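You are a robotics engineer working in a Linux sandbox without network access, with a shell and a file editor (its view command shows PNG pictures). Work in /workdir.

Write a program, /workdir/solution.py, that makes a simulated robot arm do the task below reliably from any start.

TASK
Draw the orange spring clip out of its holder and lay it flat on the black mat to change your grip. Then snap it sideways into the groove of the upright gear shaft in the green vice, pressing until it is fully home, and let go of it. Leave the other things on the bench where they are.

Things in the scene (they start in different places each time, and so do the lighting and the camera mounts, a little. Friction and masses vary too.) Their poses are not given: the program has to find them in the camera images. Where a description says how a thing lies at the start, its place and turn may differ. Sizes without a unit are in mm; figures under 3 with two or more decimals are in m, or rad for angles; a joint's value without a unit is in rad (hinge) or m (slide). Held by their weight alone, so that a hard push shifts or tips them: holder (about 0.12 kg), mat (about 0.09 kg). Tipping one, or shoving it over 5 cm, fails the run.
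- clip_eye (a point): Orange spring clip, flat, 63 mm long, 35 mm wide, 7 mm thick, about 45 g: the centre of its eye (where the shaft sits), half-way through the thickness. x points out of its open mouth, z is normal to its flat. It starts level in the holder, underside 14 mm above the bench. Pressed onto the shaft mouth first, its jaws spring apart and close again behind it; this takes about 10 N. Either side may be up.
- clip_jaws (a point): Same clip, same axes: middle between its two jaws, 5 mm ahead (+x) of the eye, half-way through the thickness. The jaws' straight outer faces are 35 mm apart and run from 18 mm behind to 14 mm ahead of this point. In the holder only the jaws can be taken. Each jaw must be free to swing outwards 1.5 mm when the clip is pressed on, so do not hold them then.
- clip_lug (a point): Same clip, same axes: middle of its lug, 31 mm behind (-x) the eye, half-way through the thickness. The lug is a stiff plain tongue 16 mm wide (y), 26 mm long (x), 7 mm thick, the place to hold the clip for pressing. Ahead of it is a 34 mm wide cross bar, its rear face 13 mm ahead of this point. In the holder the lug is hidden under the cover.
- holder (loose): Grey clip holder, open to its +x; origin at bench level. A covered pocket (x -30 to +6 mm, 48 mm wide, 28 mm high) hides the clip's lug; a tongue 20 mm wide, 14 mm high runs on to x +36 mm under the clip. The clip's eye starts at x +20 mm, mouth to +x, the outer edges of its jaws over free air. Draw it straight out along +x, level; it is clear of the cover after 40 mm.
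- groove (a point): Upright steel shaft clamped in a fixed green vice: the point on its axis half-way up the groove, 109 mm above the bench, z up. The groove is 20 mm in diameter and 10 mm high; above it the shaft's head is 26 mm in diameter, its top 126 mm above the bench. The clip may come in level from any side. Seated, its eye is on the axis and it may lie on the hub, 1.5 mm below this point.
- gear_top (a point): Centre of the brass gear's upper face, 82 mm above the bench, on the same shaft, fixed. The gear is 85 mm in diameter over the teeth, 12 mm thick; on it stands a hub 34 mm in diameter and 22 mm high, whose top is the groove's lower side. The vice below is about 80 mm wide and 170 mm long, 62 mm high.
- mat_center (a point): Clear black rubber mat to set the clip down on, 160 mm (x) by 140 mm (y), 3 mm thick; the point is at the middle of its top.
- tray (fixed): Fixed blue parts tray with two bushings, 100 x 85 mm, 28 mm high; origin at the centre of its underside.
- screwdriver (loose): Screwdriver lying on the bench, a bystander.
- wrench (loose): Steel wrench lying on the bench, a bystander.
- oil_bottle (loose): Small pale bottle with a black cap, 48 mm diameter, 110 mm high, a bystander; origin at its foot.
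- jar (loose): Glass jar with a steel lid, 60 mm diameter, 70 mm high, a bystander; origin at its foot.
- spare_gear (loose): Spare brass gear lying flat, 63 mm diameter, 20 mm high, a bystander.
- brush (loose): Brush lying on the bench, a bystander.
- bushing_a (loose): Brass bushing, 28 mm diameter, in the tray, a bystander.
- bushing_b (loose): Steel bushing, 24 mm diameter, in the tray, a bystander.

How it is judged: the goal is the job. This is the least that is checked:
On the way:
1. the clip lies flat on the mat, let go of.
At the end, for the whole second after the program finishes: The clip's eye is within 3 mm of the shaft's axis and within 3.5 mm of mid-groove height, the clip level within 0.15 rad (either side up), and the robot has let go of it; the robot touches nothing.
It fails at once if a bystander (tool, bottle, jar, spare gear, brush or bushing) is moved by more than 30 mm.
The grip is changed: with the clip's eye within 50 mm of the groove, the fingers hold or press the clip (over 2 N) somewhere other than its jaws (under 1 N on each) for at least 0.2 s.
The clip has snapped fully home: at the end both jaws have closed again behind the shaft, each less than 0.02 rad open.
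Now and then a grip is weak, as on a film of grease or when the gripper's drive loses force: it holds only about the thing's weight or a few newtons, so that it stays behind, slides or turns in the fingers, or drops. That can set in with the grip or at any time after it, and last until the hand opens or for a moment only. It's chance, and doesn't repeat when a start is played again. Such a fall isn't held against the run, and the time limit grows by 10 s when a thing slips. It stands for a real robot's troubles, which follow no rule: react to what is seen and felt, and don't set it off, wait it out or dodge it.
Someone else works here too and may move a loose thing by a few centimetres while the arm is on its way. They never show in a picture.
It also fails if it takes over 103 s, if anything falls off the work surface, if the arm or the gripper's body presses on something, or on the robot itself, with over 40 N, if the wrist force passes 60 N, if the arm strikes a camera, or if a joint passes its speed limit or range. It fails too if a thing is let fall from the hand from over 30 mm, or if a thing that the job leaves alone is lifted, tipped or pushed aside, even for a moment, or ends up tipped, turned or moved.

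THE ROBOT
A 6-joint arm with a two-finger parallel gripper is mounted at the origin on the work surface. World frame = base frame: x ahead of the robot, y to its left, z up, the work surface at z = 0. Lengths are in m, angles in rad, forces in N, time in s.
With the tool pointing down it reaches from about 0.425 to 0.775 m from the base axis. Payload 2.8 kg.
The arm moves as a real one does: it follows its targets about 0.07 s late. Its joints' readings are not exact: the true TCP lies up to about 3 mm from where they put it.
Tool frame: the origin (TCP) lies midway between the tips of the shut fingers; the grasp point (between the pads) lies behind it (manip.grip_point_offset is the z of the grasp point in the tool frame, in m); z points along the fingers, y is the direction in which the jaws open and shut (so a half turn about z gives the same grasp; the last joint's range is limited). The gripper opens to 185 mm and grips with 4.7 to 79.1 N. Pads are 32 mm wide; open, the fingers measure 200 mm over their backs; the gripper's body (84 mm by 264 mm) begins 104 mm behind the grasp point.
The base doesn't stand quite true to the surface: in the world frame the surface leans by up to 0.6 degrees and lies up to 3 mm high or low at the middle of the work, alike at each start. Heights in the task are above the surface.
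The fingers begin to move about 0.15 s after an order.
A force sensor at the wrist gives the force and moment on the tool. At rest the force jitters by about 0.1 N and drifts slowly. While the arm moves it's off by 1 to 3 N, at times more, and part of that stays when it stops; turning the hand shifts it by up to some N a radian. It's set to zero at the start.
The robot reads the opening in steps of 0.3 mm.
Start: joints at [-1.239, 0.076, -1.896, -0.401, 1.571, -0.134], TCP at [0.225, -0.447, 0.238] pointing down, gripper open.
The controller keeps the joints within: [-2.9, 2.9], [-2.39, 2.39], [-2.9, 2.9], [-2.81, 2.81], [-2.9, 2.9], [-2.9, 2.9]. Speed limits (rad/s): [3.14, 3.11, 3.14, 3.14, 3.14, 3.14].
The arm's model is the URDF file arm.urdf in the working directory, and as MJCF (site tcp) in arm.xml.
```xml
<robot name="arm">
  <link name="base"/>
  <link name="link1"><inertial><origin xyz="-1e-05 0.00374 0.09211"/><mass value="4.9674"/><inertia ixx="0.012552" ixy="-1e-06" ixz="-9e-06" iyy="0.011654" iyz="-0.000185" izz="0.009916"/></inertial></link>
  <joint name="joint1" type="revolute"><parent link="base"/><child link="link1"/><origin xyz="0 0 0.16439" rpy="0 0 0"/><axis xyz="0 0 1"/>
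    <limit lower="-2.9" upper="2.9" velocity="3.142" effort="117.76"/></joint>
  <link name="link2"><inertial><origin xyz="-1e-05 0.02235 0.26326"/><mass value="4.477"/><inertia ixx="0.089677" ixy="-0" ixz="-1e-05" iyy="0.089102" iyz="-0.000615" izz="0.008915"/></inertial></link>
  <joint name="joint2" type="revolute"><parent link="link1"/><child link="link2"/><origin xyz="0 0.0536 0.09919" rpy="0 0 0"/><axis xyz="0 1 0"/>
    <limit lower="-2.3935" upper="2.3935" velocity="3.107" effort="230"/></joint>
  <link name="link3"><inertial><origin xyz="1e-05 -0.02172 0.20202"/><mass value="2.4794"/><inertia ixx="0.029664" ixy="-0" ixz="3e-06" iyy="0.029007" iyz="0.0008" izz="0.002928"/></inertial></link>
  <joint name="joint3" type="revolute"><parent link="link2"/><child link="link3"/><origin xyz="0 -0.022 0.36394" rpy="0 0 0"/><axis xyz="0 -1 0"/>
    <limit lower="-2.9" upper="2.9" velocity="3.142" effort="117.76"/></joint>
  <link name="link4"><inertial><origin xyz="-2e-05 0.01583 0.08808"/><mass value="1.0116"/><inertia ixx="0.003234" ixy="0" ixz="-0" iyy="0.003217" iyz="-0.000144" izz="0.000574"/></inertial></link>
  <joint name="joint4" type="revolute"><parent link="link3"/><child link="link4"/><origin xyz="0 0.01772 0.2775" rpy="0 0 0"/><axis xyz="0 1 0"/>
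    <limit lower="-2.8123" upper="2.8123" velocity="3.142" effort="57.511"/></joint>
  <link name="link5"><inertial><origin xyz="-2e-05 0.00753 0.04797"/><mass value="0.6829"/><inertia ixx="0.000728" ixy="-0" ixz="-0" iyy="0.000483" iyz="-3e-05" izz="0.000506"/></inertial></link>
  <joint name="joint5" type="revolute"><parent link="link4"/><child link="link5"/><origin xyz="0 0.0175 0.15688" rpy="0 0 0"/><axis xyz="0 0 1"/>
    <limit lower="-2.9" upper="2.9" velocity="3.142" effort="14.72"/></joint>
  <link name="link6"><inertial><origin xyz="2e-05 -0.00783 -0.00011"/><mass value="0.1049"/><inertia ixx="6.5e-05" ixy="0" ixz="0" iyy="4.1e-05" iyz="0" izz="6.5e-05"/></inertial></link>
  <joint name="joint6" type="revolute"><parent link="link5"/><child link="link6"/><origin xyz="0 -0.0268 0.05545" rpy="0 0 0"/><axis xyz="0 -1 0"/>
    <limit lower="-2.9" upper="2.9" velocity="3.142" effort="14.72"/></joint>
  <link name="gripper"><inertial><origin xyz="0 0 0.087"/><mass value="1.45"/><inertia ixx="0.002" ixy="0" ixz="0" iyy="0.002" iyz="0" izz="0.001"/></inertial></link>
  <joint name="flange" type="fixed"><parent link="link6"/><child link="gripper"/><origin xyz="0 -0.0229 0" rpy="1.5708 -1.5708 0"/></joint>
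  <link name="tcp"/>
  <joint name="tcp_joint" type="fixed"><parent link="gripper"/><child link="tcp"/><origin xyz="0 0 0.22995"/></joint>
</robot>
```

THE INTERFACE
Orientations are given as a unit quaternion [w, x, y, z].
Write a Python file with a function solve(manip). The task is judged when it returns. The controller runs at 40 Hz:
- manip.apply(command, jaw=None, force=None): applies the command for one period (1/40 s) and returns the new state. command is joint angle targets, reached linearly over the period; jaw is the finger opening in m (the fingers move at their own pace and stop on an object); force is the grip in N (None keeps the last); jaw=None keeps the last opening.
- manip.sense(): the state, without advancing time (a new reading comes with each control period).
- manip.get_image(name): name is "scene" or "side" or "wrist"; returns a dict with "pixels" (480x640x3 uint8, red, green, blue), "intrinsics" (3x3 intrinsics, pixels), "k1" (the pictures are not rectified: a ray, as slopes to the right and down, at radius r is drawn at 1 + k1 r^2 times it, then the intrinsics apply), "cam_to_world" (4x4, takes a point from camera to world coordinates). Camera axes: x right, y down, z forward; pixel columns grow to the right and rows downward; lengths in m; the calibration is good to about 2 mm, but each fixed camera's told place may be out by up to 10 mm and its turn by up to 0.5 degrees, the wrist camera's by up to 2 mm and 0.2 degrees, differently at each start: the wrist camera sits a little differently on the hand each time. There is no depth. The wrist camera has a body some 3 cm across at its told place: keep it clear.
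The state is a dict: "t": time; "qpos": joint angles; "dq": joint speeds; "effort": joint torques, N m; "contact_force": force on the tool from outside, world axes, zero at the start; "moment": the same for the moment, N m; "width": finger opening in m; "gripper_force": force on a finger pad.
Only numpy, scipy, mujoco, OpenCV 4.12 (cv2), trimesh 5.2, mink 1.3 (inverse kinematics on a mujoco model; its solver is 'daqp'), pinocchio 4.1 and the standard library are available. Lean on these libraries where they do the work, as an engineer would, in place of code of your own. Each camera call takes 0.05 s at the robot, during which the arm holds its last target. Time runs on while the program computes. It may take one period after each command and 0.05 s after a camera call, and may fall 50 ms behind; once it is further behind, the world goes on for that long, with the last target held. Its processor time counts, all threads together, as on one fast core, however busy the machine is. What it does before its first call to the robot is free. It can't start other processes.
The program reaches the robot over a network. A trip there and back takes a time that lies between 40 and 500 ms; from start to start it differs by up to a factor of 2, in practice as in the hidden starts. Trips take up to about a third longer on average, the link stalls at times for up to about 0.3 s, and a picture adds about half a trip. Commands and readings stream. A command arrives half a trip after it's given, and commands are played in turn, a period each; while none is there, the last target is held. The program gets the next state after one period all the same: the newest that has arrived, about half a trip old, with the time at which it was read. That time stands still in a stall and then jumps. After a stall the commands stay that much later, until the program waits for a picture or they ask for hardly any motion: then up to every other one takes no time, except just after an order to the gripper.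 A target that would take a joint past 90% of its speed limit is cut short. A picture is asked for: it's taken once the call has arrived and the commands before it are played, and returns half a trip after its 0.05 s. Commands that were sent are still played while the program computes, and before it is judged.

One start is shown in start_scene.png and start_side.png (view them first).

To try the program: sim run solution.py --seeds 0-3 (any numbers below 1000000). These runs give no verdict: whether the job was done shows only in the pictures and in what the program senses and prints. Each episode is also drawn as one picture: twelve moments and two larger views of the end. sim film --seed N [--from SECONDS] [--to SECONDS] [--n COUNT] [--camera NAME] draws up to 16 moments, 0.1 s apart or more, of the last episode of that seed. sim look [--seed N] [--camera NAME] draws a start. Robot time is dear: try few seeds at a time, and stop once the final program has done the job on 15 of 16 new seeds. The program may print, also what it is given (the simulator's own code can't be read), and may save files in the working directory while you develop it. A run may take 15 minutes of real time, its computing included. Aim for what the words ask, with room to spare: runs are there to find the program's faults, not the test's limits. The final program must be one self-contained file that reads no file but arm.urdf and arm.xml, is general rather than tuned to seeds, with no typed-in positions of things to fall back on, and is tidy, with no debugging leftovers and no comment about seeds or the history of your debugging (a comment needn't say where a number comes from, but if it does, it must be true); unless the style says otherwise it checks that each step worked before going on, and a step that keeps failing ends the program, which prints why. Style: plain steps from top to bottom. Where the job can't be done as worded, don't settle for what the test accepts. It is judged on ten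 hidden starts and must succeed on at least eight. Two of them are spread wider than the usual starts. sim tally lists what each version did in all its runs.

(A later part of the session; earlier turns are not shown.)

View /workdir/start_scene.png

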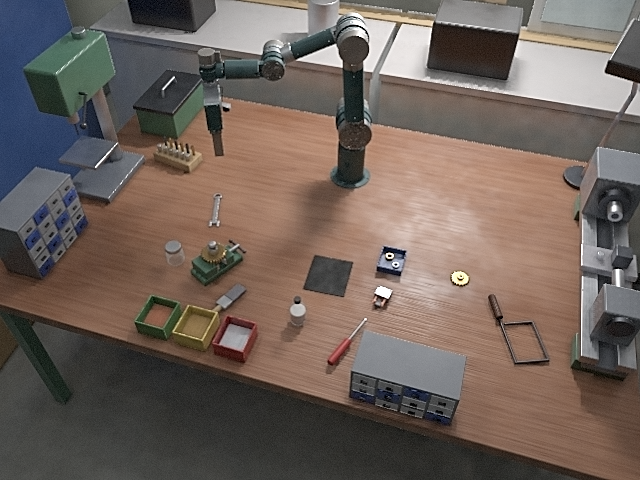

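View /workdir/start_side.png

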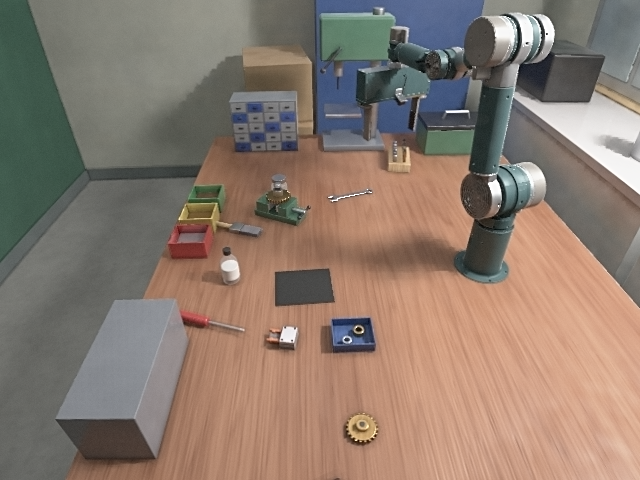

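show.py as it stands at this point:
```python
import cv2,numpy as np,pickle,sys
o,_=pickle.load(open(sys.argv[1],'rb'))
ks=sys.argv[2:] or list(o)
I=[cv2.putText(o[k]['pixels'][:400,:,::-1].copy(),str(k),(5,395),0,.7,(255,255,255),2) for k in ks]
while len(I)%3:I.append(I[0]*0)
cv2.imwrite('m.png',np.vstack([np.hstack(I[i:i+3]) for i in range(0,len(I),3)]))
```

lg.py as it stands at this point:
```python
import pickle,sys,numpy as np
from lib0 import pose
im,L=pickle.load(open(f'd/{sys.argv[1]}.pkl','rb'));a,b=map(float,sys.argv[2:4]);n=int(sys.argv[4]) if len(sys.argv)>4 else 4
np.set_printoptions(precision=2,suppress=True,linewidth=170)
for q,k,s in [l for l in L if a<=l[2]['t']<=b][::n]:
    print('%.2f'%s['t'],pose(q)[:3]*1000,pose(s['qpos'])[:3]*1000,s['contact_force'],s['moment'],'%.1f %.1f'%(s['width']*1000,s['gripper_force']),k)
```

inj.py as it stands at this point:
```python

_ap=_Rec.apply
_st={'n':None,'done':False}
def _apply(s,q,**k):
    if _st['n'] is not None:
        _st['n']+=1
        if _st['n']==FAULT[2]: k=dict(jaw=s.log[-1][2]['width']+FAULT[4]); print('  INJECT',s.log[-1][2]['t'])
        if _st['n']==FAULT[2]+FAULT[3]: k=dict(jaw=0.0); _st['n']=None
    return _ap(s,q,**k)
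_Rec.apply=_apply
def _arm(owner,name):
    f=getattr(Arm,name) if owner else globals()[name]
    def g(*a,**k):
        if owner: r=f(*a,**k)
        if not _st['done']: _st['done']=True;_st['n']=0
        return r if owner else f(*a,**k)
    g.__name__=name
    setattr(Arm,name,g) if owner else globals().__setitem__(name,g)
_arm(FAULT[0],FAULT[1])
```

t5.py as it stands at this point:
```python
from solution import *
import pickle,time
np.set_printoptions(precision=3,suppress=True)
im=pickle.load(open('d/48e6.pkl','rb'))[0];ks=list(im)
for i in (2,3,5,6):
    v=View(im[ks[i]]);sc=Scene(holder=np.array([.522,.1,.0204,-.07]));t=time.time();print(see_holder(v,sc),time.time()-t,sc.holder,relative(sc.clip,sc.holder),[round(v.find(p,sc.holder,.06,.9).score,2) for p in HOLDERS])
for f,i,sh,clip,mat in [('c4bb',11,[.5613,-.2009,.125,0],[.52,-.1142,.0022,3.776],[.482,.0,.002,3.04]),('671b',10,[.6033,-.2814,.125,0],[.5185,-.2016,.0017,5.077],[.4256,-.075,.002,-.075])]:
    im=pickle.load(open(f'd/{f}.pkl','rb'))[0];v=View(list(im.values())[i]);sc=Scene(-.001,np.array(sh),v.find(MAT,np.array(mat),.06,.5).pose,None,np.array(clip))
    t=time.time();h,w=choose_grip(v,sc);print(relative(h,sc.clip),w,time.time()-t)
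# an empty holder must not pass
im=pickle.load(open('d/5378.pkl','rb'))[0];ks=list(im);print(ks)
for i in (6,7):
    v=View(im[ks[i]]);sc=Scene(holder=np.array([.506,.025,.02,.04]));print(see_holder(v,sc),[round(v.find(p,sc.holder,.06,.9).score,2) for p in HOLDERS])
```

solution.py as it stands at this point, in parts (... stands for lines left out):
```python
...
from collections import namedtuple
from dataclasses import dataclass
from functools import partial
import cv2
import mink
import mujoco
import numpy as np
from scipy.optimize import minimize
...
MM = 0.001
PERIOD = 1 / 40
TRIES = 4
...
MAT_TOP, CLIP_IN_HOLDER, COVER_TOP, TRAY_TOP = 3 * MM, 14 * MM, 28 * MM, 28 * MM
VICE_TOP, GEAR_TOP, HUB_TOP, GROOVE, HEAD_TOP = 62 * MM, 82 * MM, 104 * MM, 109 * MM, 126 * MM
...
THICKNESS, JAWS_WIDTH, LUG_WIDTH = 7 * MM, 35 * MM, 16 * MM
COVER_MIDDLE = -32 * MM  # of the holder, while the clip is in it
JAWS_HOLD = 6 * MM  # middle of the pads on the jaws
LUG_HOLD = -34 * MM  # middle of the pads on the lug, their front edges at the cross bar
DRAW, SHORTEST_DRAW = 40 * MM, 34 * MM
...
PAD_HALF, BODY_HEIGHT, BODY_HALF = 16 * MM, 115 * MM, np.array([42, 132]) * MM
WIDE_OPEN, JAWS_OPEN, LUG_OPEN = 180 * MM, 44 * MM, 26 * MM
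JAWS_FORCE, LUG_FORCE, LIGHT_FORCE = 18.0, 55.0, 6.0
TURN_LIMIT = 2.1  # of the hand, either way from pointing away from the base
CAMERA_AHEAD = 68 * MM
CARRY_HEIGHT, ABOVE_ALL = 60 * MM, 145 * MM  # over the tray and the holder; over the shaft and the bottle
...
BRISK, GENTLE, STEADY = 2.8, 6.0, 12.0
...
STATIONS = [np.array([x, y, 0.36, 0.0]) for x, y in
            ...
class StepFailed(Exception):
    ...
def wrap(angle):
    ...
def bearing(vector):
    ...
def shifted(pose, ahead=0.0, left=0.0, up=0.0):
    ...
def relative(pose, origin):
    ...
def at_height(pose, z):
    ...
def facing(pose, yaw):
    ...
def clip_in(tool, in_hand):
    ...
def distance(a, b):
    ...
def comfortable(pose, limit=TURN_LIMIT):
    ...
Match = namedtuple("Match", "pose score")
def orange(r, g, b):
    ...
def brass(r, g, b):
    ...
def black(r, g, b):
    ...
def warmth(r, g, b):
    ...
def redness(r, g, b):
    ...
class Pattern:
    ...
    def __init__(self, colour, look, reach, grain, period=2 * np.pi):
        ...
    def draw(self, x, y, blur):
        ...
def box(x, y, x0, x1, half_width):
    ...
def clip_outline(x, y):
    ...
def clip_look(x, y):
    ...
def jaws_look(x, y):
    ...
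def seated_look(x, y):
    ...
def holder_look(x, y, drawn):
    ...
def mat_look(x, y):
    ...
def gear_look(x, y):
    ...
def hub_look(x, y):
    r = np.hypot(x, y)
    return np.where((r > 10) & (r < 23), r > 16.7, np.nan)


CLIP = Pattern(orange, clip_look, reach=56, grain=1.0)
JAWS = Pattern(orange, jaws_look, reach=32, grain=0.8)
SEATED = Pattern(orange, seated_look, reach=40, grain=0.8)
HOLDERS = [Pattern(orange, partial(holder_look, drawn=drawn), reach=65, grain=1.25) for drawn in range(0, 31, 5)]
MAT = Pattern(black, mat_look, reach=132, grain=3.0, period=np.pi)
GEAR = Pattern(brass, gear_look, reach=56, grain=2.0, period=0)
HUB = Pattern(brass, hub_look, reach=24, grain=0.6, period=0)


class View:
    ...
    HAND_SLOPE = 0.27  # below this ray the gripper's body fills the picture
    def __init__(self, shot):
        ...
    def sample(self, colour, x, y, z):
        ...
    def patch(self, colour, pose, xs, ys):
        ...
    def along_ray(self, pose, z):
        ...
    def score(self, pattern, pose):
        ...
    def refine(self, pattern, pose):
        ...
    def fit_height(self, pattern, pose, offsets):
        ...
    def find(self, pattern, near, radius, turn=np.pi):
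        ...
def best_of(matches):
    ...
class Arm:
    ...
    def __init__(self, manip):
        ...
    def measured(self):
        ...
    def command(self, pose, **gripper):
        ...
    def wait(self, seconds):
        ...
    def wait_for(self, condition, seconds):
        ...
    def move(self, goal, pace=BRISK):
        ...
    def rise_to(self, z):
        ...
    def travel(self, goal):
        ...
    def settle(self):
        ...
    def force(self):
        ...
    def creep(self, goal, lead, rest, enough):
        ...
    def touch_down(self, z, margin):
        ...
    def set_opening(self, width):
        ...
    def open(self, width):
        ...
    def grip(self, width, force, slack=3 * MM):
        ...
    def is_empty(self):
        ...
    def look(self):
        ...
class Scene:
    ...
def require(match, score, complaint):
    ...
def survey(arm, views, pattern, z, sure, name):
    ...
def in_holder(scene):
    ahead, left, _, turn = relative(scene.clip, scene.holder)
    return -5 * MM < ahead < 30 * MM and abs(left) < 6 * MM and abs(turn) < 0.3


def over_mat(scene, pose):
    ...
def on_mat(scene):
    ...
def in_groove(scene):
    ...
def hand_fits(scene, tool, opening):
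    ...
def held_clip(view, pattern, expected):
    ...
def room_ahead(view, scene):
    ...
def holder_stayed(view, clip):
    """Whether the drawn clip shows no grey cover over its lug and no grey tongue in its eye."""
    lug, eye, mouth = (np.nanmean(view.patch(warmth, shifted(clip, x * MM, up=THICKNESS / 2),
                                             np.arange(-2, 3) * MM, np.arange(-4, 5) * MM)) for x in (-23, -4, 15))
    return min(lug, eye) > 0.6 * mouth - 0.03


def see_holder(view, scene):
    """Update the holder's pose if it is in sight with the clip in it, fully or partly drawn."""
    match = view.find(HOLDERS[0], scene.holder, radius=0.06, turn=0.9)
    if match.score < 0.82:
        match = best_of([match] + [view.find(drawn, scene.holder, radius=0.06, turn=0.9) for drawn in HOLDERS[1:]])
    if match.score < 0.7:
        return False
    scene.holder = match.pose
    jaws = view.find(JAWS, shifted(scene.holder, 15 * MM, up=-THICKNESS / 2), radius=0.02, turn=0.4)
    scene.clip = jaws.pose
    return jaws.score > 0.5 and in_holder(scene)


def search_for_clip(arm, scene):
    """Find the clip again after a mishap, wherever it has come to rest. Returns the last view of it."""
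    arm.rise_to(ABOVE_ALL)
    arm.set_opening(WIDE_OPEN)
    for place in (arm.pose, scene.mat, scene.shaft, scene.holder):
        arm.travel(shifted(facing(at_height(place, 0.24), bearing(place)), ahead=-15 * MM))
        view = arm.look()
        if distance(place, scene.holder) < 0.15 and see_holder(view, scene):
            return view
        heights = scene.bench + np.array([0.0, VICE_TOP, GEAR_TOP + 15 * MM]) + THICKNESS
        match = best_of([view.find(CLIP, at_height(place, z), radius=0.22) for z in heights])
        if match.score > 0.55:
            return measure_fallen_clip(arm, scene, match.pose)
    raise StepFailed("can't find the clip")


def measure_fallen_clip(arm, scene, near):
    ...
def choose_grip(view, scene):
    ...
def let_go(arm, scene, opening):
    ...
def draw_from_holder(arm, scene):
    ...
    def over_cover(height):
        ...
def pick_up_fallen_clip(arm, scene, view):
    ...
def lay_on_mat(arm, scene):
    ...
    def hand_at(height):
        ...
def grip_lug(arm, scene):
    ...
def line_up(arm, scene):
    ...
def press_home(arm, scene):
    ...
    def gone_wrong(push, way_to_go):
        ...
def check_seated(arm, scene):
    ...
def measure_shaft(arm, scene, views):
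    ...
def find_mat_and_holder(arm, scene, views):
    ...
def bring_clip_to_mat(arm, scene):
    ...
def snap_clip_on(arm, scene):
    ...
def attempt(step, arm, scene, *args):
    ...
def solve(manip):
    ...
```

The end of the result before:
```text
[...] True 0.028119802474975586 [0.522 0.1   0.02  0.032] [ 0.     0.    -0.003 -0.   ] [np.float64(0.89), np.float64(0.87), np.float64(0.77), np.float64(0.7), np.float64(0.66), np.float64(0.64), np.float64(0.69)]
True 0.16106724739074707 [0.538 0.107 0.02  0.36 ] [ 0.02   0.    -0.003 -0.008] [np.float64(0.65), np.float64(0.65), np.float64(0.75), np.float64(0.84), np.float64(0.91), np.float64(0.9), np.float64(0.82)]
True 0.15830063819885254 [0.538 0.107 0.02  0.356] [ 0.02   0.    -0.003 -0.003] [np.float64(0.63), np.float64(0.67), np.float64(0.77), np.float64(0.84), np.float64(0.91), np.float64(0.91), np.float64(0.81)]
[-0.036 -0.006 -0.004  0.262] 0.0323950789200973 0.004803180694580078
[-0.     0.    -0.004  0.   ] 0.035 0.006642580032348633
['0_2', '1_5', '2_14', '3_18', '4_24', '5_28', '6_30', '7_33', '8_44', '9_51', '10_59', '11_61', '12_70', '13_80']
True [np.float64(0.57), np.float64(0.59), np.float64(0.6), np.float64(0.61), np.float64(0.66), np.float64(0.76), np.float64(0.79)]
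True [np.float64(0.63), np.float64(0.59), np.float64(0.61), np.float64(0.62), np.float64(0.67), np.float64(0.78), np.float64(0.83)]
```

```bash
cd /workdir; sim film --seed 10 --from 20.5 --to 25.5 --n 16 --camera wrist; python show.py d/5378.pkl 4_24 6_30 7_33; python lg.py 48e6 20.5 25.5 5
```

View /workdir/m.png

View /workdir/pics/part_3_10.png

```text
picture: /workdir/pics/part_3_10.png
20.50 [529.94 100.91  12.59] [528.3  100.61  12.4 ] [ 0.73 -0.67  1.39] [ 0.03 -0.14  0.02] 34.4 18.0 {}
20.58 [531.54 100.96  12.61] [528.3  100.6   12.39] [ 0.64 -0.68  1.35] [ 0.04 -0.15  0.01] 34.4 18.0 {}
20.74 [533.74 101.03  12.63] [528.3  100.61  12.41] [ 0.68 -0.72  1.44] [ 0.04 -0.15  0.01] 34.4 18.0 {}
20.86 [536.5  101.12  12.66] [528.34 100.62  12.4 ] [-0.72 -0.76  0.63] [0.01 0.14 0.02] 34.4 18.0 {}
20.99 [539.75 101.22  12.69] [530.27 100.74  12.82] [ 0.07 -1.01  0.01] [ 0.03 -0.01  0.02] 34.4 18.0 {}
21.12 [543.34 101.33  12.72] [533.13 100.92  12.9 ] [-0.26 -0.65 -0.23] [ 0.03 -0.02  0.01] 34.4 18.0 {}
21.24 [547.15 101.45  12.76] [536.   101.1   12.73] [-0.4  -0.88 -0.62] [ 0.05 -0.02  0.02] 34.4 18.0 {}
21.37 [551.   101.57  12.8 ] [539.29 101.32  12.7 ] [-0.08 -0.96 -0.48] [ 0.04 -0.03  0.02] 34.4 18.0 {}
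21.49 [554.74 101.69  12.84] [542.88 101.54  12.73] [ 0.65 -0.49 -1.2 ] [ 0.04 -0.04  0.02] 34.4 18.0 {}
21.61 [558.21 101.8   12.87] [546.16 101.61  12.71] [-0.52 -0.15 -0.73] [ 0.03 -0.01  0.02] 34.4 18.0 {}
21.74 [561.28 101.9   12.9 ] [550.48 101.55  12.87] [ 0.22 -0.65 -0.83] [ 0.04 -0.02  0.02] 37.8 0.0 {}
21.87 [563.82 101.98  12.93] [554.29 101.63  12.92] [-0.31 -0.83 -0.02] [ 0.03 -0.02  0.02] 38.3 0.0 {}
21.99 [565.79 102.04  12.95] [557.75 101.75  12.89] [-0.27 -1.3  -0.12] [ 0.04 -0.01  0.02] 38.3 0.0 {}
22.11 [567.14 102.08  12.96] [560.69 101.86  12.93] [-0.1  -1.09  0.21] [ 0.03 -0.02  0.02] 38.3 0.0 {}
22.24 [567.92 102.11  12.97] [563.51 101.96  12.94] [ 0.04 -1.    0.1 ] [ 0.04 -0.02  0.03] 38.3 0.0 {}
22.38 [568.24 102.12  12.97] [565.68 102.03  12.96] [-0.14 -0.72  0.4 ] [ 0.04 -0.02  0.03] 38.3 0.0 {}
22.49 [568.3  102.12  12.97] [566.99 102.08  12.97] [ 0.21 -0.86  0.03] [ 0.03 -0.01  0.02] 38.3 0.0 {}
23.18 [568.3  102.12  12.97] [568.29 102.11  12.98] [-0.03 -0.78 -0.02] [ 0.04 -0.01  0.01] 38.3 0.0 {'jaw': 0.044}
23.32 [568.3  102.12  12.97] [568.28 102.12  12.97] [ 0.   -0.82 -0.09] [ 0.03 -0.01  0.02] 38.3 0.0 {}
23.47 [568.3  102.12  12.97] [568.28 102.12  12.97] [ 0.03 -0.81 -0.02] [ 0.04 -0.01  0.02] 38.3 0.0 {}
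23.59 [568.3  102.12  12.97] [568.27 102.12  12.96] [ 0.1  -0.78 -0.14] [ 0.03 -0.01  0.03] 38.3 0.0 {}
23.72 [568.3  102.12  12.97] [568.28 102.12  12.97] [ 0.01 -0.86 -0.15] [ 0.04 -0.01  0.02] 42.5 0.0 {}
23.82 [568.3  102.12  14.95] [568.29 102.12  12.98] [ 0.07 -0.88 -0.19] [ 0.04 -0.03  0.02] 33.7 18.8 {}
23.98 [568.3  102.12  25.8 ] [568.28 102.12  12.97] [ 0.   -0.81 -0.13] [ 0.04 -0.02  0.02] 33.7 18.0 {}
24.09 [568.3  102.12  47.34] [568.28 102.12  12.97] [ 0.05 -0.8  -0.15] [ 0.05 -0.02  0.02] 33.7 18.0 {}
24.22 [568.3  102.12  75.97] [567.07 102.04  12.37] [ 0.59 -0.66 -0.22] [ 0.04 -0.11  0.03] 33.7 18.0 {}
24.35 [568.3  102.12 105.3 ] [565.31 101.93  21.3 ] [ 0.26 -1.96 -2.39] [ 0.05 -0.16  0.02] 33.7 18.0 {}
24.43 [568.3  102.12 128.66] [565.57 101.95  35.  ] [-1.   -1.08 -2.51] [ 0.05 -0.09  0.03] 33.7 18.0 {}
24.60 [568.3  102.12 141.72] [566.71 102.03  73.06] [0.47 0.21 0.61] [ 0.06 -0.13  0.01] 33.7 18.0 {}
24.72 [568.3  102.12 144.98] [567.15 102.05  99.67] [ 1.04 -0.92 -1.17] [ 0.04 -0.11  0.02] 33.7 18.0 {}
24.84 [568.21 102.1  145.52] [568.15 102.11 125.44] [ 1.27 -1.22 -0.78] [ 0.05 -0.11  0.02] 33.7 18.0 {}
24.96 [567.08 101.9  152.81] [568.8  102.15 140.24] [ 0.28 -1.12 -0.17] [ 0.05 -0.11  0.02] 33.7 18.0 {}
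25.07 [564.32 101.4  170.59] [568.53 102.14 144.63] [ 0.04 -0.7  -1.47] [ 0.04 -0.12  0.02] 33.7 18.0 {}
25.22 [560.52 100.72 195.04] [567.64 102.08 144.08] [ 0.19 -0.62 -2.35] [ 0.05 -0.17  0.02] 33.7 18.0 {}
25.33 [556.84 100.06 218.7 ] [565.74 101.97 147.84] [ 0.31 -1.29 -1.96] [ 0.04 -0.02  0.01] 48.2 0.0 {}
25.47 [554.39  99.62 234.5 ] [563.44 101.37 165.69] [ 0.59 -1.3   0.6 ] [ 0.04 -0.03  0.02] 72.5 0.0 {}
```

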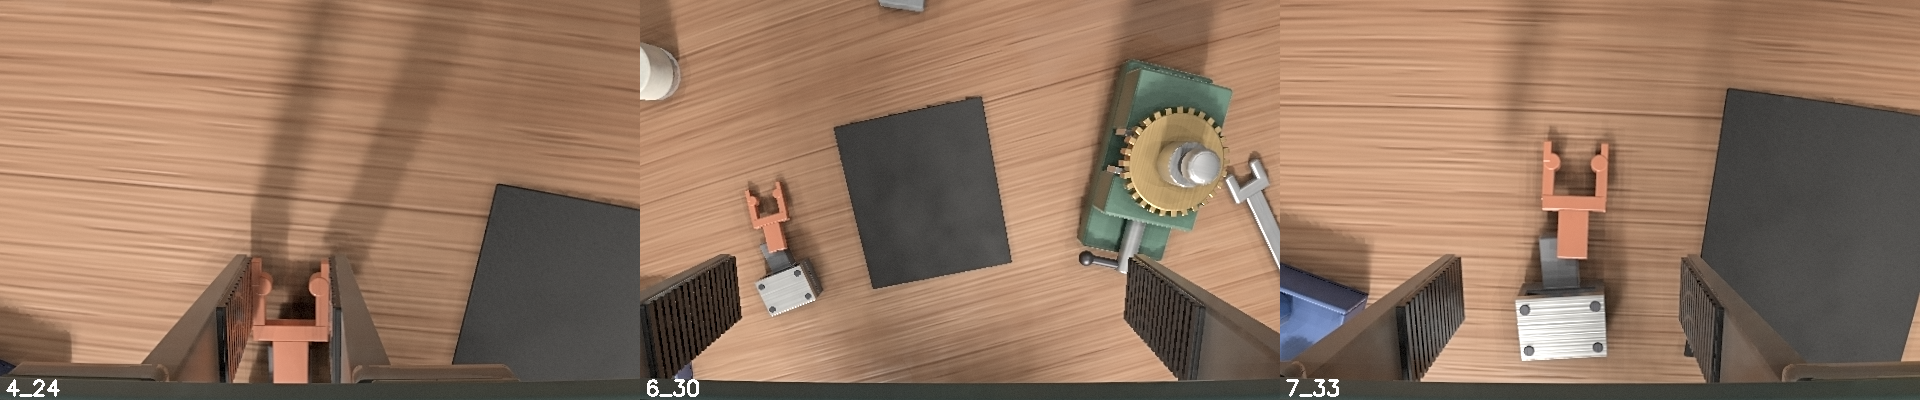

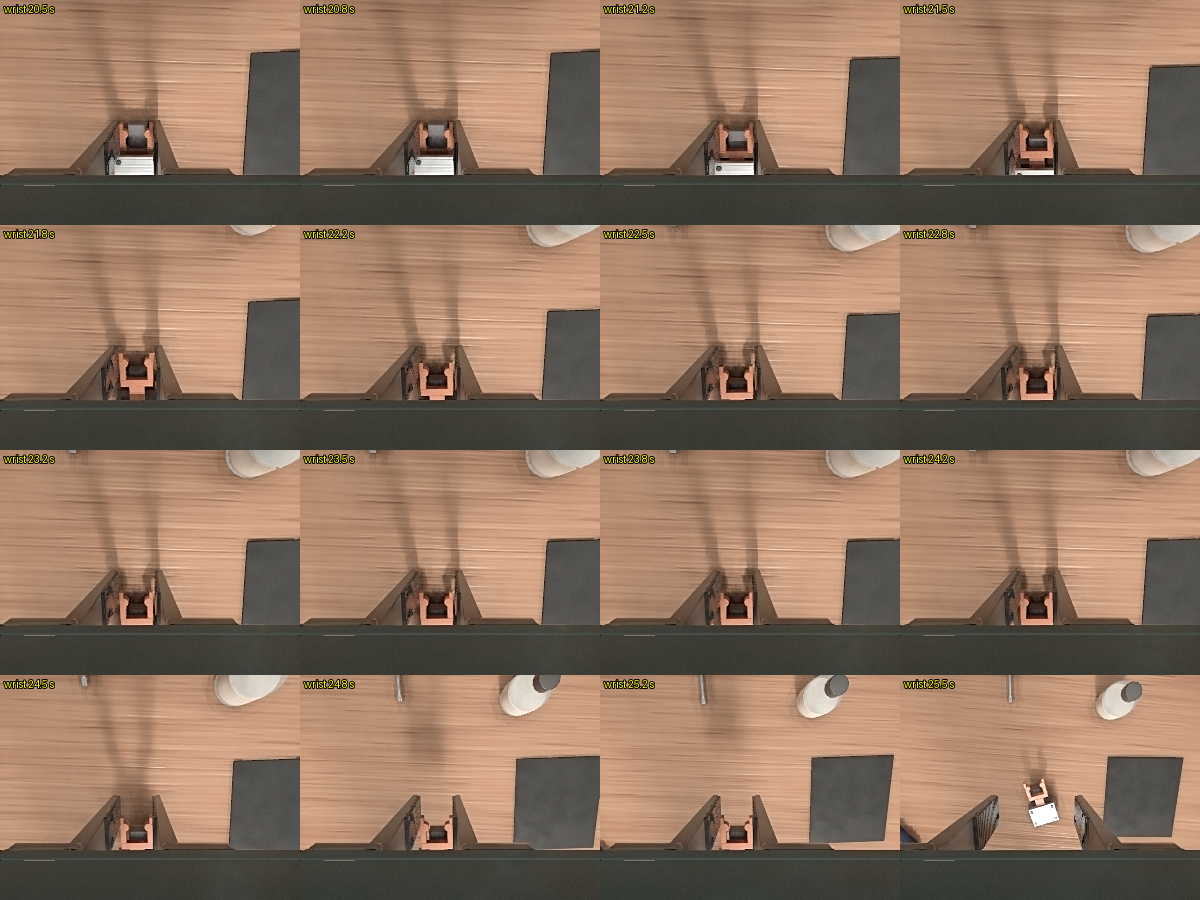

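```bash
cd /workdir; python - <<'E'
s=open('solution.py').read()
def rep(a,b):
    global s
    assert s.count(a)==1,a
    s=s.replace(a,b)
def between(a,b,new):
    global s
    i=s.index(a);j=s.index(b,i);s=s[:i]+new+s[j:]
rep("HOLDERS = [Pattern(orange, partial(holder_look, drawn=drawn), reach=65, grain=1.25) for drawn in range(0, 31, 5)]",
"""HOLDERS = {drawn: Pattern(orange, partial(holder_look, drawn=drawn), reach=max(65, 35 + drawn), grain=1.25)
           for drawn in range(0, 61, 5)}  # by how many mm the clip is drawn out""")
between("def see_holder","def search_for_clip",'''def see_holder(view, scene):
    """Whether the clip is seen in the holder, fully or partly. If so, both poses are updated."""
    matches = {}
    for drawn, pattern in HOLDERS.items():
        matches[drawn] = view.find(pattern, scene.holder, radius=0.06, turn=0.7)
        if matches[0].score > 0.82:
            break
    drawn = max(matches, key=lambda drawn: matches[drawn].score)
    if matches[drawn].score < 0.7 or drawn > 30:
        return False
    scene.holder = matches[drawn].pose
    jaws = view.find(JAWS, shifted(scene.holder, drawn * MM, up=-THICKNESS / 2), radius=0.01, turn=0.4)
    scene.clip = jaws.pose
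    return jaws.score > 0.5 and in_holder(scene)


''')
rep("ahead < 30 * MM and abs(left)","ahead < 31 * MM and abs(left)")
open('solution.py','w').write(s)
s=open('inj.py').read()
s=s.replace("    if _st['n'] is not None:\n","    if 'jaw' in k and _st['n'] is not None and _st['n']>=FAULT[2]: _st['n']=None\n    if _st['n'] is not None:\n")
open('inj.py','w').write(s)
E
sed -i 's/for p in HOLDERS\]/for p in HOLDERS.values()]/; s/round(v.find(p,sc.holder,.06,.9).score,2)/float(round(v.find(p,sc.holder,.06,.9).score,2))/' t5.py; python t5.py
t(){ (cat solution.py rec.py; echo "FAULT=$2"; cat inj.py) > dev_$1.py; sim run dev_$1.py --seeds $1 > d/out_$1.txt 2>&1; }
t 10 "(1,'grip',42,200,.004)"; t 13 "(0,'press_home',30,20,.004)"; t 14 "(0,'lay_on_mat',75,20,.004)"; t 15 "(0,'press_home',85,20,.004)"; cat d/out_1[0345].txt
```

```text
True 0.028764963150024414 [0.521 0.101 0.02  0.009] [ 0.     0.    -0.003  0.025] [0.92, 0.89, 0.78, 0.72, 0.68, 0.64, 0.66, 0.7, 0.73, 0.74, 0.73, 0.71, 0.72]
True 0.03034234046936035 [0.522 0.1   0.02  0.032] [ 0.     0.    -0.003 -0.001] [0.89, 0.87, 0.77, 0.7, 0.66, 0.64, 0.69, 0.66, 0.72, 0.72, 0.72, 0.71, 0.7]
True 0.30793261528015137 [0.538 0.107 0.02  0.36 ] [ 0.02   0.    -0.003 -0.006] [0.65, 0.65, 0.75, 0.84, 0.91, 0.9, 0.82, 0.77, 0.72, 0.77, 0.76, 0.73, 0.72]
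True 0.30327820777893066 [0.538 0.107 0.02  0.356] [ 0.02   0.    -0.003 -0.002] [0.63, 0.67, 0.77, 0.84, 0.91, 0.91, 0.81, 0.76, 0.71, 0.72, 0.73, 0.72, 0.71]
[-0.036 -0.006 -0.004  0.262] 0.0323950789200973 0.005022764205932617
[-0.     0.    -0.004  0.   ] 0.035 0.0062410831451416016
['0_2', '1_5', '2_14', '3_18', '4_24', '5_28', '6_30', '7_33', '8_44', '9_51', '10_59', '11_61', '12_70', '13_80']
False [0.57, 0.59, 0.6, 0.6, 0.66, 0.76, 0.79, 0.8, 0.83, 0.86, 0.89, 0.88, 0.84]
False [0.63, 0.59, 0.61, 0.62, 0.67, 0.78, 0.83, 0.84, 0.85, 0.86, 0.89, 0.88, 0.85]
seed 10: ran (66.55 s, 1.18 s of it while the program computed)
  peaks (forces smoothed over 0.04 s; joint_speed as a share of its limit): {'wrist_N': 18.87, 'joint_speed': 0.43}
  printed:
      2.4 survey [ 562.1 -331.5   82.     0. ]
      touch exp 126.0 got 124.7 in 4.1s
      9.3 survey [542.4 -90.1   1.7  70.9]
      9.3 survey [522.  100.1  19.7 -72.4]
      touch exp 26.7 got 27.4 in 3.3s
      INJECT 21.2083
      held [-15.5   1.    0.  650.3] 0.3
    At 24 s, in bring_clip_to_mat: the clip did not come clear of the holder.
      26.3 search_for_clip [538.9 102.4  16.9  44.6]
      touch exp 27.4 got 27.4 in 3.5s
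      held [ 0.   1.4  0.  13.8] 0.88
      39.6 draw_from_holder 
      held [0.4 0.1 0.  7.8] 0.87
      touch exp 2.4 got 2.1 in 3.2s
      49.4 lay_on_mat 
      held [ 0.   1.   0.  -5.5] 0.82
      55.8 line_up 
      64.4 press_home 
    The clip is seated, its eye 0.4 mm from the shaft's axis.
    log 9fdd weak at [22, 47, 48, 63]
    gear:0.74 hub:0.96 mat:0.98 holder:0.80 room:inf room:inf mat:0.71 flat:0.94 mat:0.83 hub:0.96 shaft:0.93
seed 10 drawn, picture: /workdir/pics/film_21_10.png
1 run
seed 13: stopped at 97.19 s: the force at the wrist passed 60 N (97.19 s, 0.61 s of it while the program computed)
  peaks (forces smoothed over 0.04 s; joint_speed as a share of its limit): {'wrist_N': 60.15, 'joint_speed': 0.69}; upsets: ['mat was moved 32 mm at 4.0 s']
  printed:
      2.5 survey [ 561.3 -200.9   82.     0. ]
      touch exp 126.0 got 125.0 in 4.8s
      10.2 survey [ 481.9    1.6    2.  3042.9]
      13.3 survey [481.9 160.9  20.  379.6]
      touch exp 27.0 got 27.3 in 4.1s
      held [-1.2 -1.2  0.  -6.7] 0.79
      28.3 draw_from_holder 
      held [ -0.7  -0.5   0.  -12.7] 0.74
      touch exp 2.3 got 1.7 in 4.0s
      39.8 lay_on_mat 
      held [ 1.1 -0.7  0.   5.4] 0.79
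      46.4 line_up 
      INJECT 47.2583
    At 49 s, in snap_clip_on: the clip did not enter the groove.
      53.9 search_for_clip [ 531.  -106.2    2.2 4234.9]
      grip [-0.  1. -4.  0.] 35
      touch exp 0.2 got 1.6 in 3.6s
      62.3 pick_up_fallen_clip 
      held [-1.9 -0.2  0.   9.2] 0.81
      touch exp 1.7 got 4.0 in 2.7s
      72.5 lay_on_mat 
      held [ 1.2 -0.7  0.   0.6] 0.78
      79.0 line_up 
    At 83 s, in snap_clip_on: the clip did not enter the groove.
      touch exp 4.0 got 5.4 in 2.6s
      94.1 lay_on_mat 
    log 6f3d weak at [37, 48, 87, 92]
seed 13 drawn, picture: /workdir/pics/film_22_13.png
1 run
seed 14: stopped at 103.01 s: out of time (103.01 s, 0.95 s of it while the program computed)
  peaks (forces smoothed over 0.04 s; joint_speed as a share of its limit): {'wrist_N': 21.78, 'joint_speed': 0.71}
  printed:
      2.4 survey [ 479.5 -321.7   82.     0. ]
      touch exp 126.0 got 124.1 in 4.5s
      9.8 survey [ 556.8 -138.     1.1   43.3]
      13.0 survey [ 493.   123.5   19.1 5928.5]
      touch exp 26.1 got 27.3 in 3.2s
      held [-0.6 -0.4  0.   0.4] 0.88
      26.3 draw_from_holder 
      INJECT 28.1167
    At 30 s, in bring_clip_to_mat: the clip fell on the way to the mat.
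      35.5 search_for_clip [ 575.2  -46.7    2.8 5310. ]
      grip [ 0.  1. -4.  0.] 35
      touch exp 0.8 got 2.1 in 3.3s
      42.1 pick_up_fallen_clip 
      held [ 1.  -0.2  0.  -1.8] 0.87
      touch exp 2.3 got 5.0 in 2.4s
      50.7 lay_on_mat 
      held [ 0.5 -2.4  0.  10.3] 0.81
      56.7 line_up 
    At 60 s, in snap_clip_on: the clip did not enter the groove.
      touch exp 5.0 got 5.7 in 2.8s
      71.0 lay_on_mat 
      held [ 0.4 -1.9  0.  11.4] 0.81
      77.0 line_up 
    At 81 s, in snap_clip_on: the clip did not enter the groove.
      touch exp 5.7 got 6.3 in 2.8s
      91.4 lay_on_mat 
    At 95 s, in snap_clip_on: the fingers closed to 1 mm, not 16 mm.
      100.3 search_for_clip [ 543.  -150.     6.8 4469.7]
    log 8f13 weak at [49, 94]
seed 14 drawn, picture: /workdir/pics/film_23_14.png
1 run
seed 15: ran (90.06 s, 0.72 s of it while the program computed)
  peaks (forces smoothed over 0.04 s; joint_speed as a share of its limit): {'wrist_N': 31.14, 'joint_speed': 0.74}
  printed:
      2.4 survey [ 498.2 -258.    82.     0. ]
      touch exp 126.0 got 124.4 in 4.4s
      12.6 survey [440.7  95.6   1.4 -31.1]
      12.6 survey [609.7 286.2  19.4 427.3]
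      touch exp 26.4 got 28.9 in 2.8s
      held [-1.3  2.   0.  16.1] 0.83
      25.6 draw_from_holder 
      held [-2.1  2.1  0.  16.5] 0.86
      touch exp 3.9 got 1.9 in 4.1s
      36.9 lay_on_mat 
      held [  0.2   1.6   0.  -11.7] 0.77
      43.5 line_up 
      INJECT 45.65
    At 48 s, in snap_clip_on: the clip did not enter the groove.
      52.2 search_for_clip [ 493.3 -133.1    2.4 3036.7]
      grip [   0.   -0.   -4. 2618.] 48
      touch exp 0.4 got -1.4 in 4.5s
      60.6 pick_up_fallen_clip 
      held [ -2.3  -1.2   0.  -41.2] 0.9
      touch exp 1.9 got 2.8 in 3.0s
      72.2 lay_on_mat 
      held [  0.5   1.6   0.  -11.5] 0.78
      78.9 line_up 
      87.8 press_home 
    The clip is seated, its eye 0.3 mm from the shaft's axis.
    log 61bb weak at [35, 46]
    gear:0.76 hub:0.97 mat:0.99 holder:0.88 room:inf mat:0.75 flat:0.94 mat:0.83 hub:0.97 clip:0.96 mat:0.78 flat:0.93 mat:0.82 hub:0.97 shaft:0.90
seed 15 drawn, picture: /workdir/pics/film_24_15.png
1 run
```

```bash
cd /workdir; python lg.py 6f3d 90 98 5; python show.py d/6f3d.pkl $(python -c "import pickle;print(*list(pickle.load(open('d/6f3d.pkl','rb'))[0])[-6:])")
```

View /workdir/m.png

```text
90.05 [451.58  -5.97   5.9 ] [451.78  -5.94   7.33] [ 0.16  0.11 -0.48] [ 0.01 -0.01 -0.  ] 15.5 19.6 {}
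90.17 [451.58  -5.97   5.8 ] [451.76  -5.95   6.97] [-0.04 -0.01 -0.28] [ 0.   -0.   -0.01] 15.5 19.6 {}
90.30 [451.58  -5.97   5.51] [451.68  -5.93   6.55] [ 0.19  0.06 -0.5 ] [ 0.01  0.   -0.01] 15.5 19.6 {}
90.41 [451.58  -5.97   5.25] [451.78  -5.94   6.35] [ 0.23 -0.08 -0.19] [ 0.02  0.   -0.01] 15.5 19.6 {}
90.53 [451.58  -5.97   4.91] [451.77  -5.94   6.01] [ 0.01  0.04 -0.44] [0.01 0.01 0.  ] 15.5 19.6 {}
90.66 [451.58  -5.97   4.76] [451.8   -5.95   5.91] [ 0.09  0.29 -0.41] [ 0.01  0.   -0.  ] 15.5 19.6 {}
90.79 [451.58  -5.97   4.52] [451.44  -5.9    5.57] [ 0.03  0.24 -0.47] [ 0.01 -0.01 -0.01] 15.5 19.6 {}
90.92 [451.58  -5.97   4.26] [451.53  -5.91   5.39] [-2.94  0.5   4.81] [ 0.08  0.82 -0.02] 15.5 20.1 {}
91.04 [451.58  -5.97   7.28] [451.61  -5.93   5.32] [-5.99  1.61 10.1 ] [ 0.33  1.6  -0.04] 15.5 20.7 {}
91.15 [451.58  -5.97   9.23] [451.63  -5.92   5.25] [-8.5   2.05 15.13] [ 0.42  2.24 -0.05] 15.5 21.2 {}
91.29 [451.58  -5.97   9.16] [451.66  -5.93   5.23] [-11.06   2.36  18.71] [ 0.5   2.88 -0.06] 15.5 21.6 {}
91.42 [451.58  -5.97   7.47] [451.69  -5.89   5.09] [-13.63   2.56  23.55] [ 0.5   3.5  -0.07] 15.5 20.5 {}
91.50 [451.58  -5.97   6.38] [451.36  -5.84   5.43] [-0.1   0.32 -0.13] [ 0.01  0.03 -0.  ] 15.5 18.2 {}
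91.67 [451.58  -5.97   6.37] [449.85  -5.6    6.82] [ 0.1   0.07 -0.32] [ 0.02  0.01 -0.  ] 15.5 18.2 {}
91.80 [451.58  -5.97   6.37] [450.19  -5.66   8.34] [0.44 0.02 0.18] [ 0.01 -0.03 -0.01] 15.5 18.2 {}
91.92 [451.58  -5.97   6.37] [450.    -5.63   7.95] [-0.28  0.11 -0.83] [ 0.02  0.04 -0.  ] 15.5 18.2 {}
92.04 [451.58  -5.97   6.37] [450.36  -5.67   6.67] [-0.28  0.02 -0.73] [ 0.01 -0.   -0.01] 15.5 18.2 {}
92.17 [451.58  -5.97   6.37] [450.45  -5.69   6.11] [ 0.11 -0.02 -0.41] [ 0.02  0.   -0.02] 15.5 18.2 {}
92.29 [451.58  -5.97   6.37] [451.29  -5.83   6.46] [-0.23 -0.21  0.04] [-0.   -0.01 -0.  ] 17.1 0.0 {}
92.40 [451.58  -5.97   6.37] [451.49  -5.86   6.48] [ 0.16 -0.03  0.31] [ 0.01 -0.   -0.01] 33.2 0.0 {}
92.55 [451.58  -5.97   6.41] [451.51  -5.88   6.4 ] [0.16 0.08 0.12] [ 0.01 -0.01 -0.01] 47.1 0.0 {}
92.67 [451.58  -5.97  11.41] [451.54  -5.88   6.37] [ 0.04 -0.    0.1 ] [ 0.01 -0.   -0.01] 47.9 0.0 {}
92.80 [451.58  -5.97  23.21] [451.56  -5.87   6.37] [0.13 0.07 0.32] [ 0.01 -0.   -0.  ] 47.9 0.0 {}
92.92 [451.58  -5.97  30.09] [451.56  -5.88   6.36] [ 0.13 -0.02  0.12] [ 0.01 -0.   -0.01] 47.9 0.0 {}
93.01 [451.19  -5.26  30.37] [451.57  -5.88   6.36] [0.18 0.04 0.09] [ 0.01  0.   -0.01] 47.9 0.0 {}
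93.17 [449.29  -1.85  30.37] [450.92  -5.78   7.33] [ 0.38 -0.11 -1.41] [ 0.   -0.01 -0.  ] 47.9 0.0 {}
93.28 [449.15  -1.6   30.37] [450.66  -5.74  15.68] [ 0.94  0.59 -0.4 ] [-0.01 -0.01 -0.01] 47.9 0.0 {}
94.18 [449.19  -1.88  30.37] [449.2   -1.71  30.28] [0.08 0.06 0.23] [ 0.01 -0.   -0.01] 47.9 0.0 {}
94.31 [449.37  -3.2   30.37] [449.17  -1.66  30.32] [0.22 0.17 0.13] [ 0.   -0.   -0.01] 47.9 0.0 {}
94.42 [449.38  -3.3   30.27] [449.16  -1.64  30.34] [0.26 0.2  0.13] [ 0.01 -0.01 -0.01] 47.9 0.0 {}
94.53 [449.38  -3.3   28.79] [449.15  -1.63  30.35] [0.21 0.19 0.07] [ 0.   -0.01 -0.01] 47.9 0.0 {}
94.67 [449.38  -3.3   25.06] [449.15  -1.63  30.36] [ 0.27  0.18 -0.02] [ 0.01 -0.   -0.01] 47.9 0.0 {}
94.81 [449.38  -3.3   19.64] [449.14  -1.62  30.36] [ 0.2   0.12 -0.07] [ 0.   -0.01 -0.01] 32.4 0.0 {}
94.92 [449.38  -3.3   13.91] [449.15  -1.63  30.36] [ 0.19  0.24 -0.16] [ 0.01 -0.01 -0.01] 26.4 0.0 {}
95.04 [449.38  -3.3    9.38] [450.    -2.23  30.98] [ 0.47  0.24 -0.17] [0. 0. 0.] 26.2 0.0 {}
95.17 [449.38  -3.3    7.01] [451.29  -3.04  29.03] [0.46 0.9  0.62] [ 0.   -0.02 -0.  ] 25.9 0.0 {}
95.31 [449.38  -3.3    6.57] [450.1   -3.24  22.06] [0.51 0.08 0.28] [ 0.    0.01 -0.01] 25.9 0.0 {}
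95.42 [449.76  -3.98   6.57] [449.43  -3.3   15.66] [0.24 0.08 0.5 ] [ 0.   -0.01 -0.01] 25.9 0.0 {}
95.53 [450.97  -6.2    6.57] [448.82  -3.27  10.92] [-0.38  0.28 -0.03] [ 0.01  0.02 -0.  ] 25.9 0.0 {}
95.67 [451.75  -7.63   6.57] [449.3   -3.35   7.92] [ 0.03 -0.16 -0.18] [ 0.01 -0.   -0.01] 25.9 0.0 {}
95.80 [451.78  -7.69   6.57] [449.17  -3.33   6.32] [ 0.03  0.12 -0.24] [ 0.01  0.   -0.01] 25.9 0.0 {}
95.90 [451.78  -7.69   6.57] [449.25  -3.47   6.35] [ 0.17  0.45 -0.22] [ 0.03 -0.02 -0.01] 25.9 0.0 {}
96.04 [451.78  -7.69   6.57] [449.22  -5.34   6.34] [-0.42 -0.21 -0.07] [-0.01  0.   -0.  ] 25.9 0.0 {}
96.16 [451.78  -7.69   6.57] [450.17  -7.1    6.46] [ 0.08  0.36 -0.38] [-0.    0.02 -0.  ] 25.9 0.1 {}
96.30 [451.78  -7.69   6.57] [451.36  -7.78   6.73] [0.07 0.25 0.1 ] [ 0.02  0.03 -0.01] 25.9 0.1 {'jaw': 0.0, 'force': 55.0}
96.42 [451.78  -7.69   6.57] [451.56  -7.8    6.73] [ 0.16  0.18 -0.05] [ 0.02  0.05 -0.02] 25.9 0.1 {}
96.55 [451.78  -7.69   6.57] [451.73  -7.83   6.76] [ 0.17  0.24 -0.11] [ 0.03  0.04 -0.01] 25.9 0.1 {}
96.67 [451.78  -7.69   6.57] [451.73  -7.84   6.6 ] [-0.07  0.39  0.12] [ 0.01  0.02 -0.01] 25.9 0.1 {}
96.81 [451.78  -7.69   6.57] [451.74  -7.84   6.52] [0.13 0.12 0.03] [ 0.01  0.02 -0.01] 25.9 0.1 {}
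96.92 [451.78  -7.69   6.57] [451.72  -7.83   6.5 ] [-0.07  0.08 -0.01] [-0.    0.05 -0.01] 23.8 0.1 {}
```

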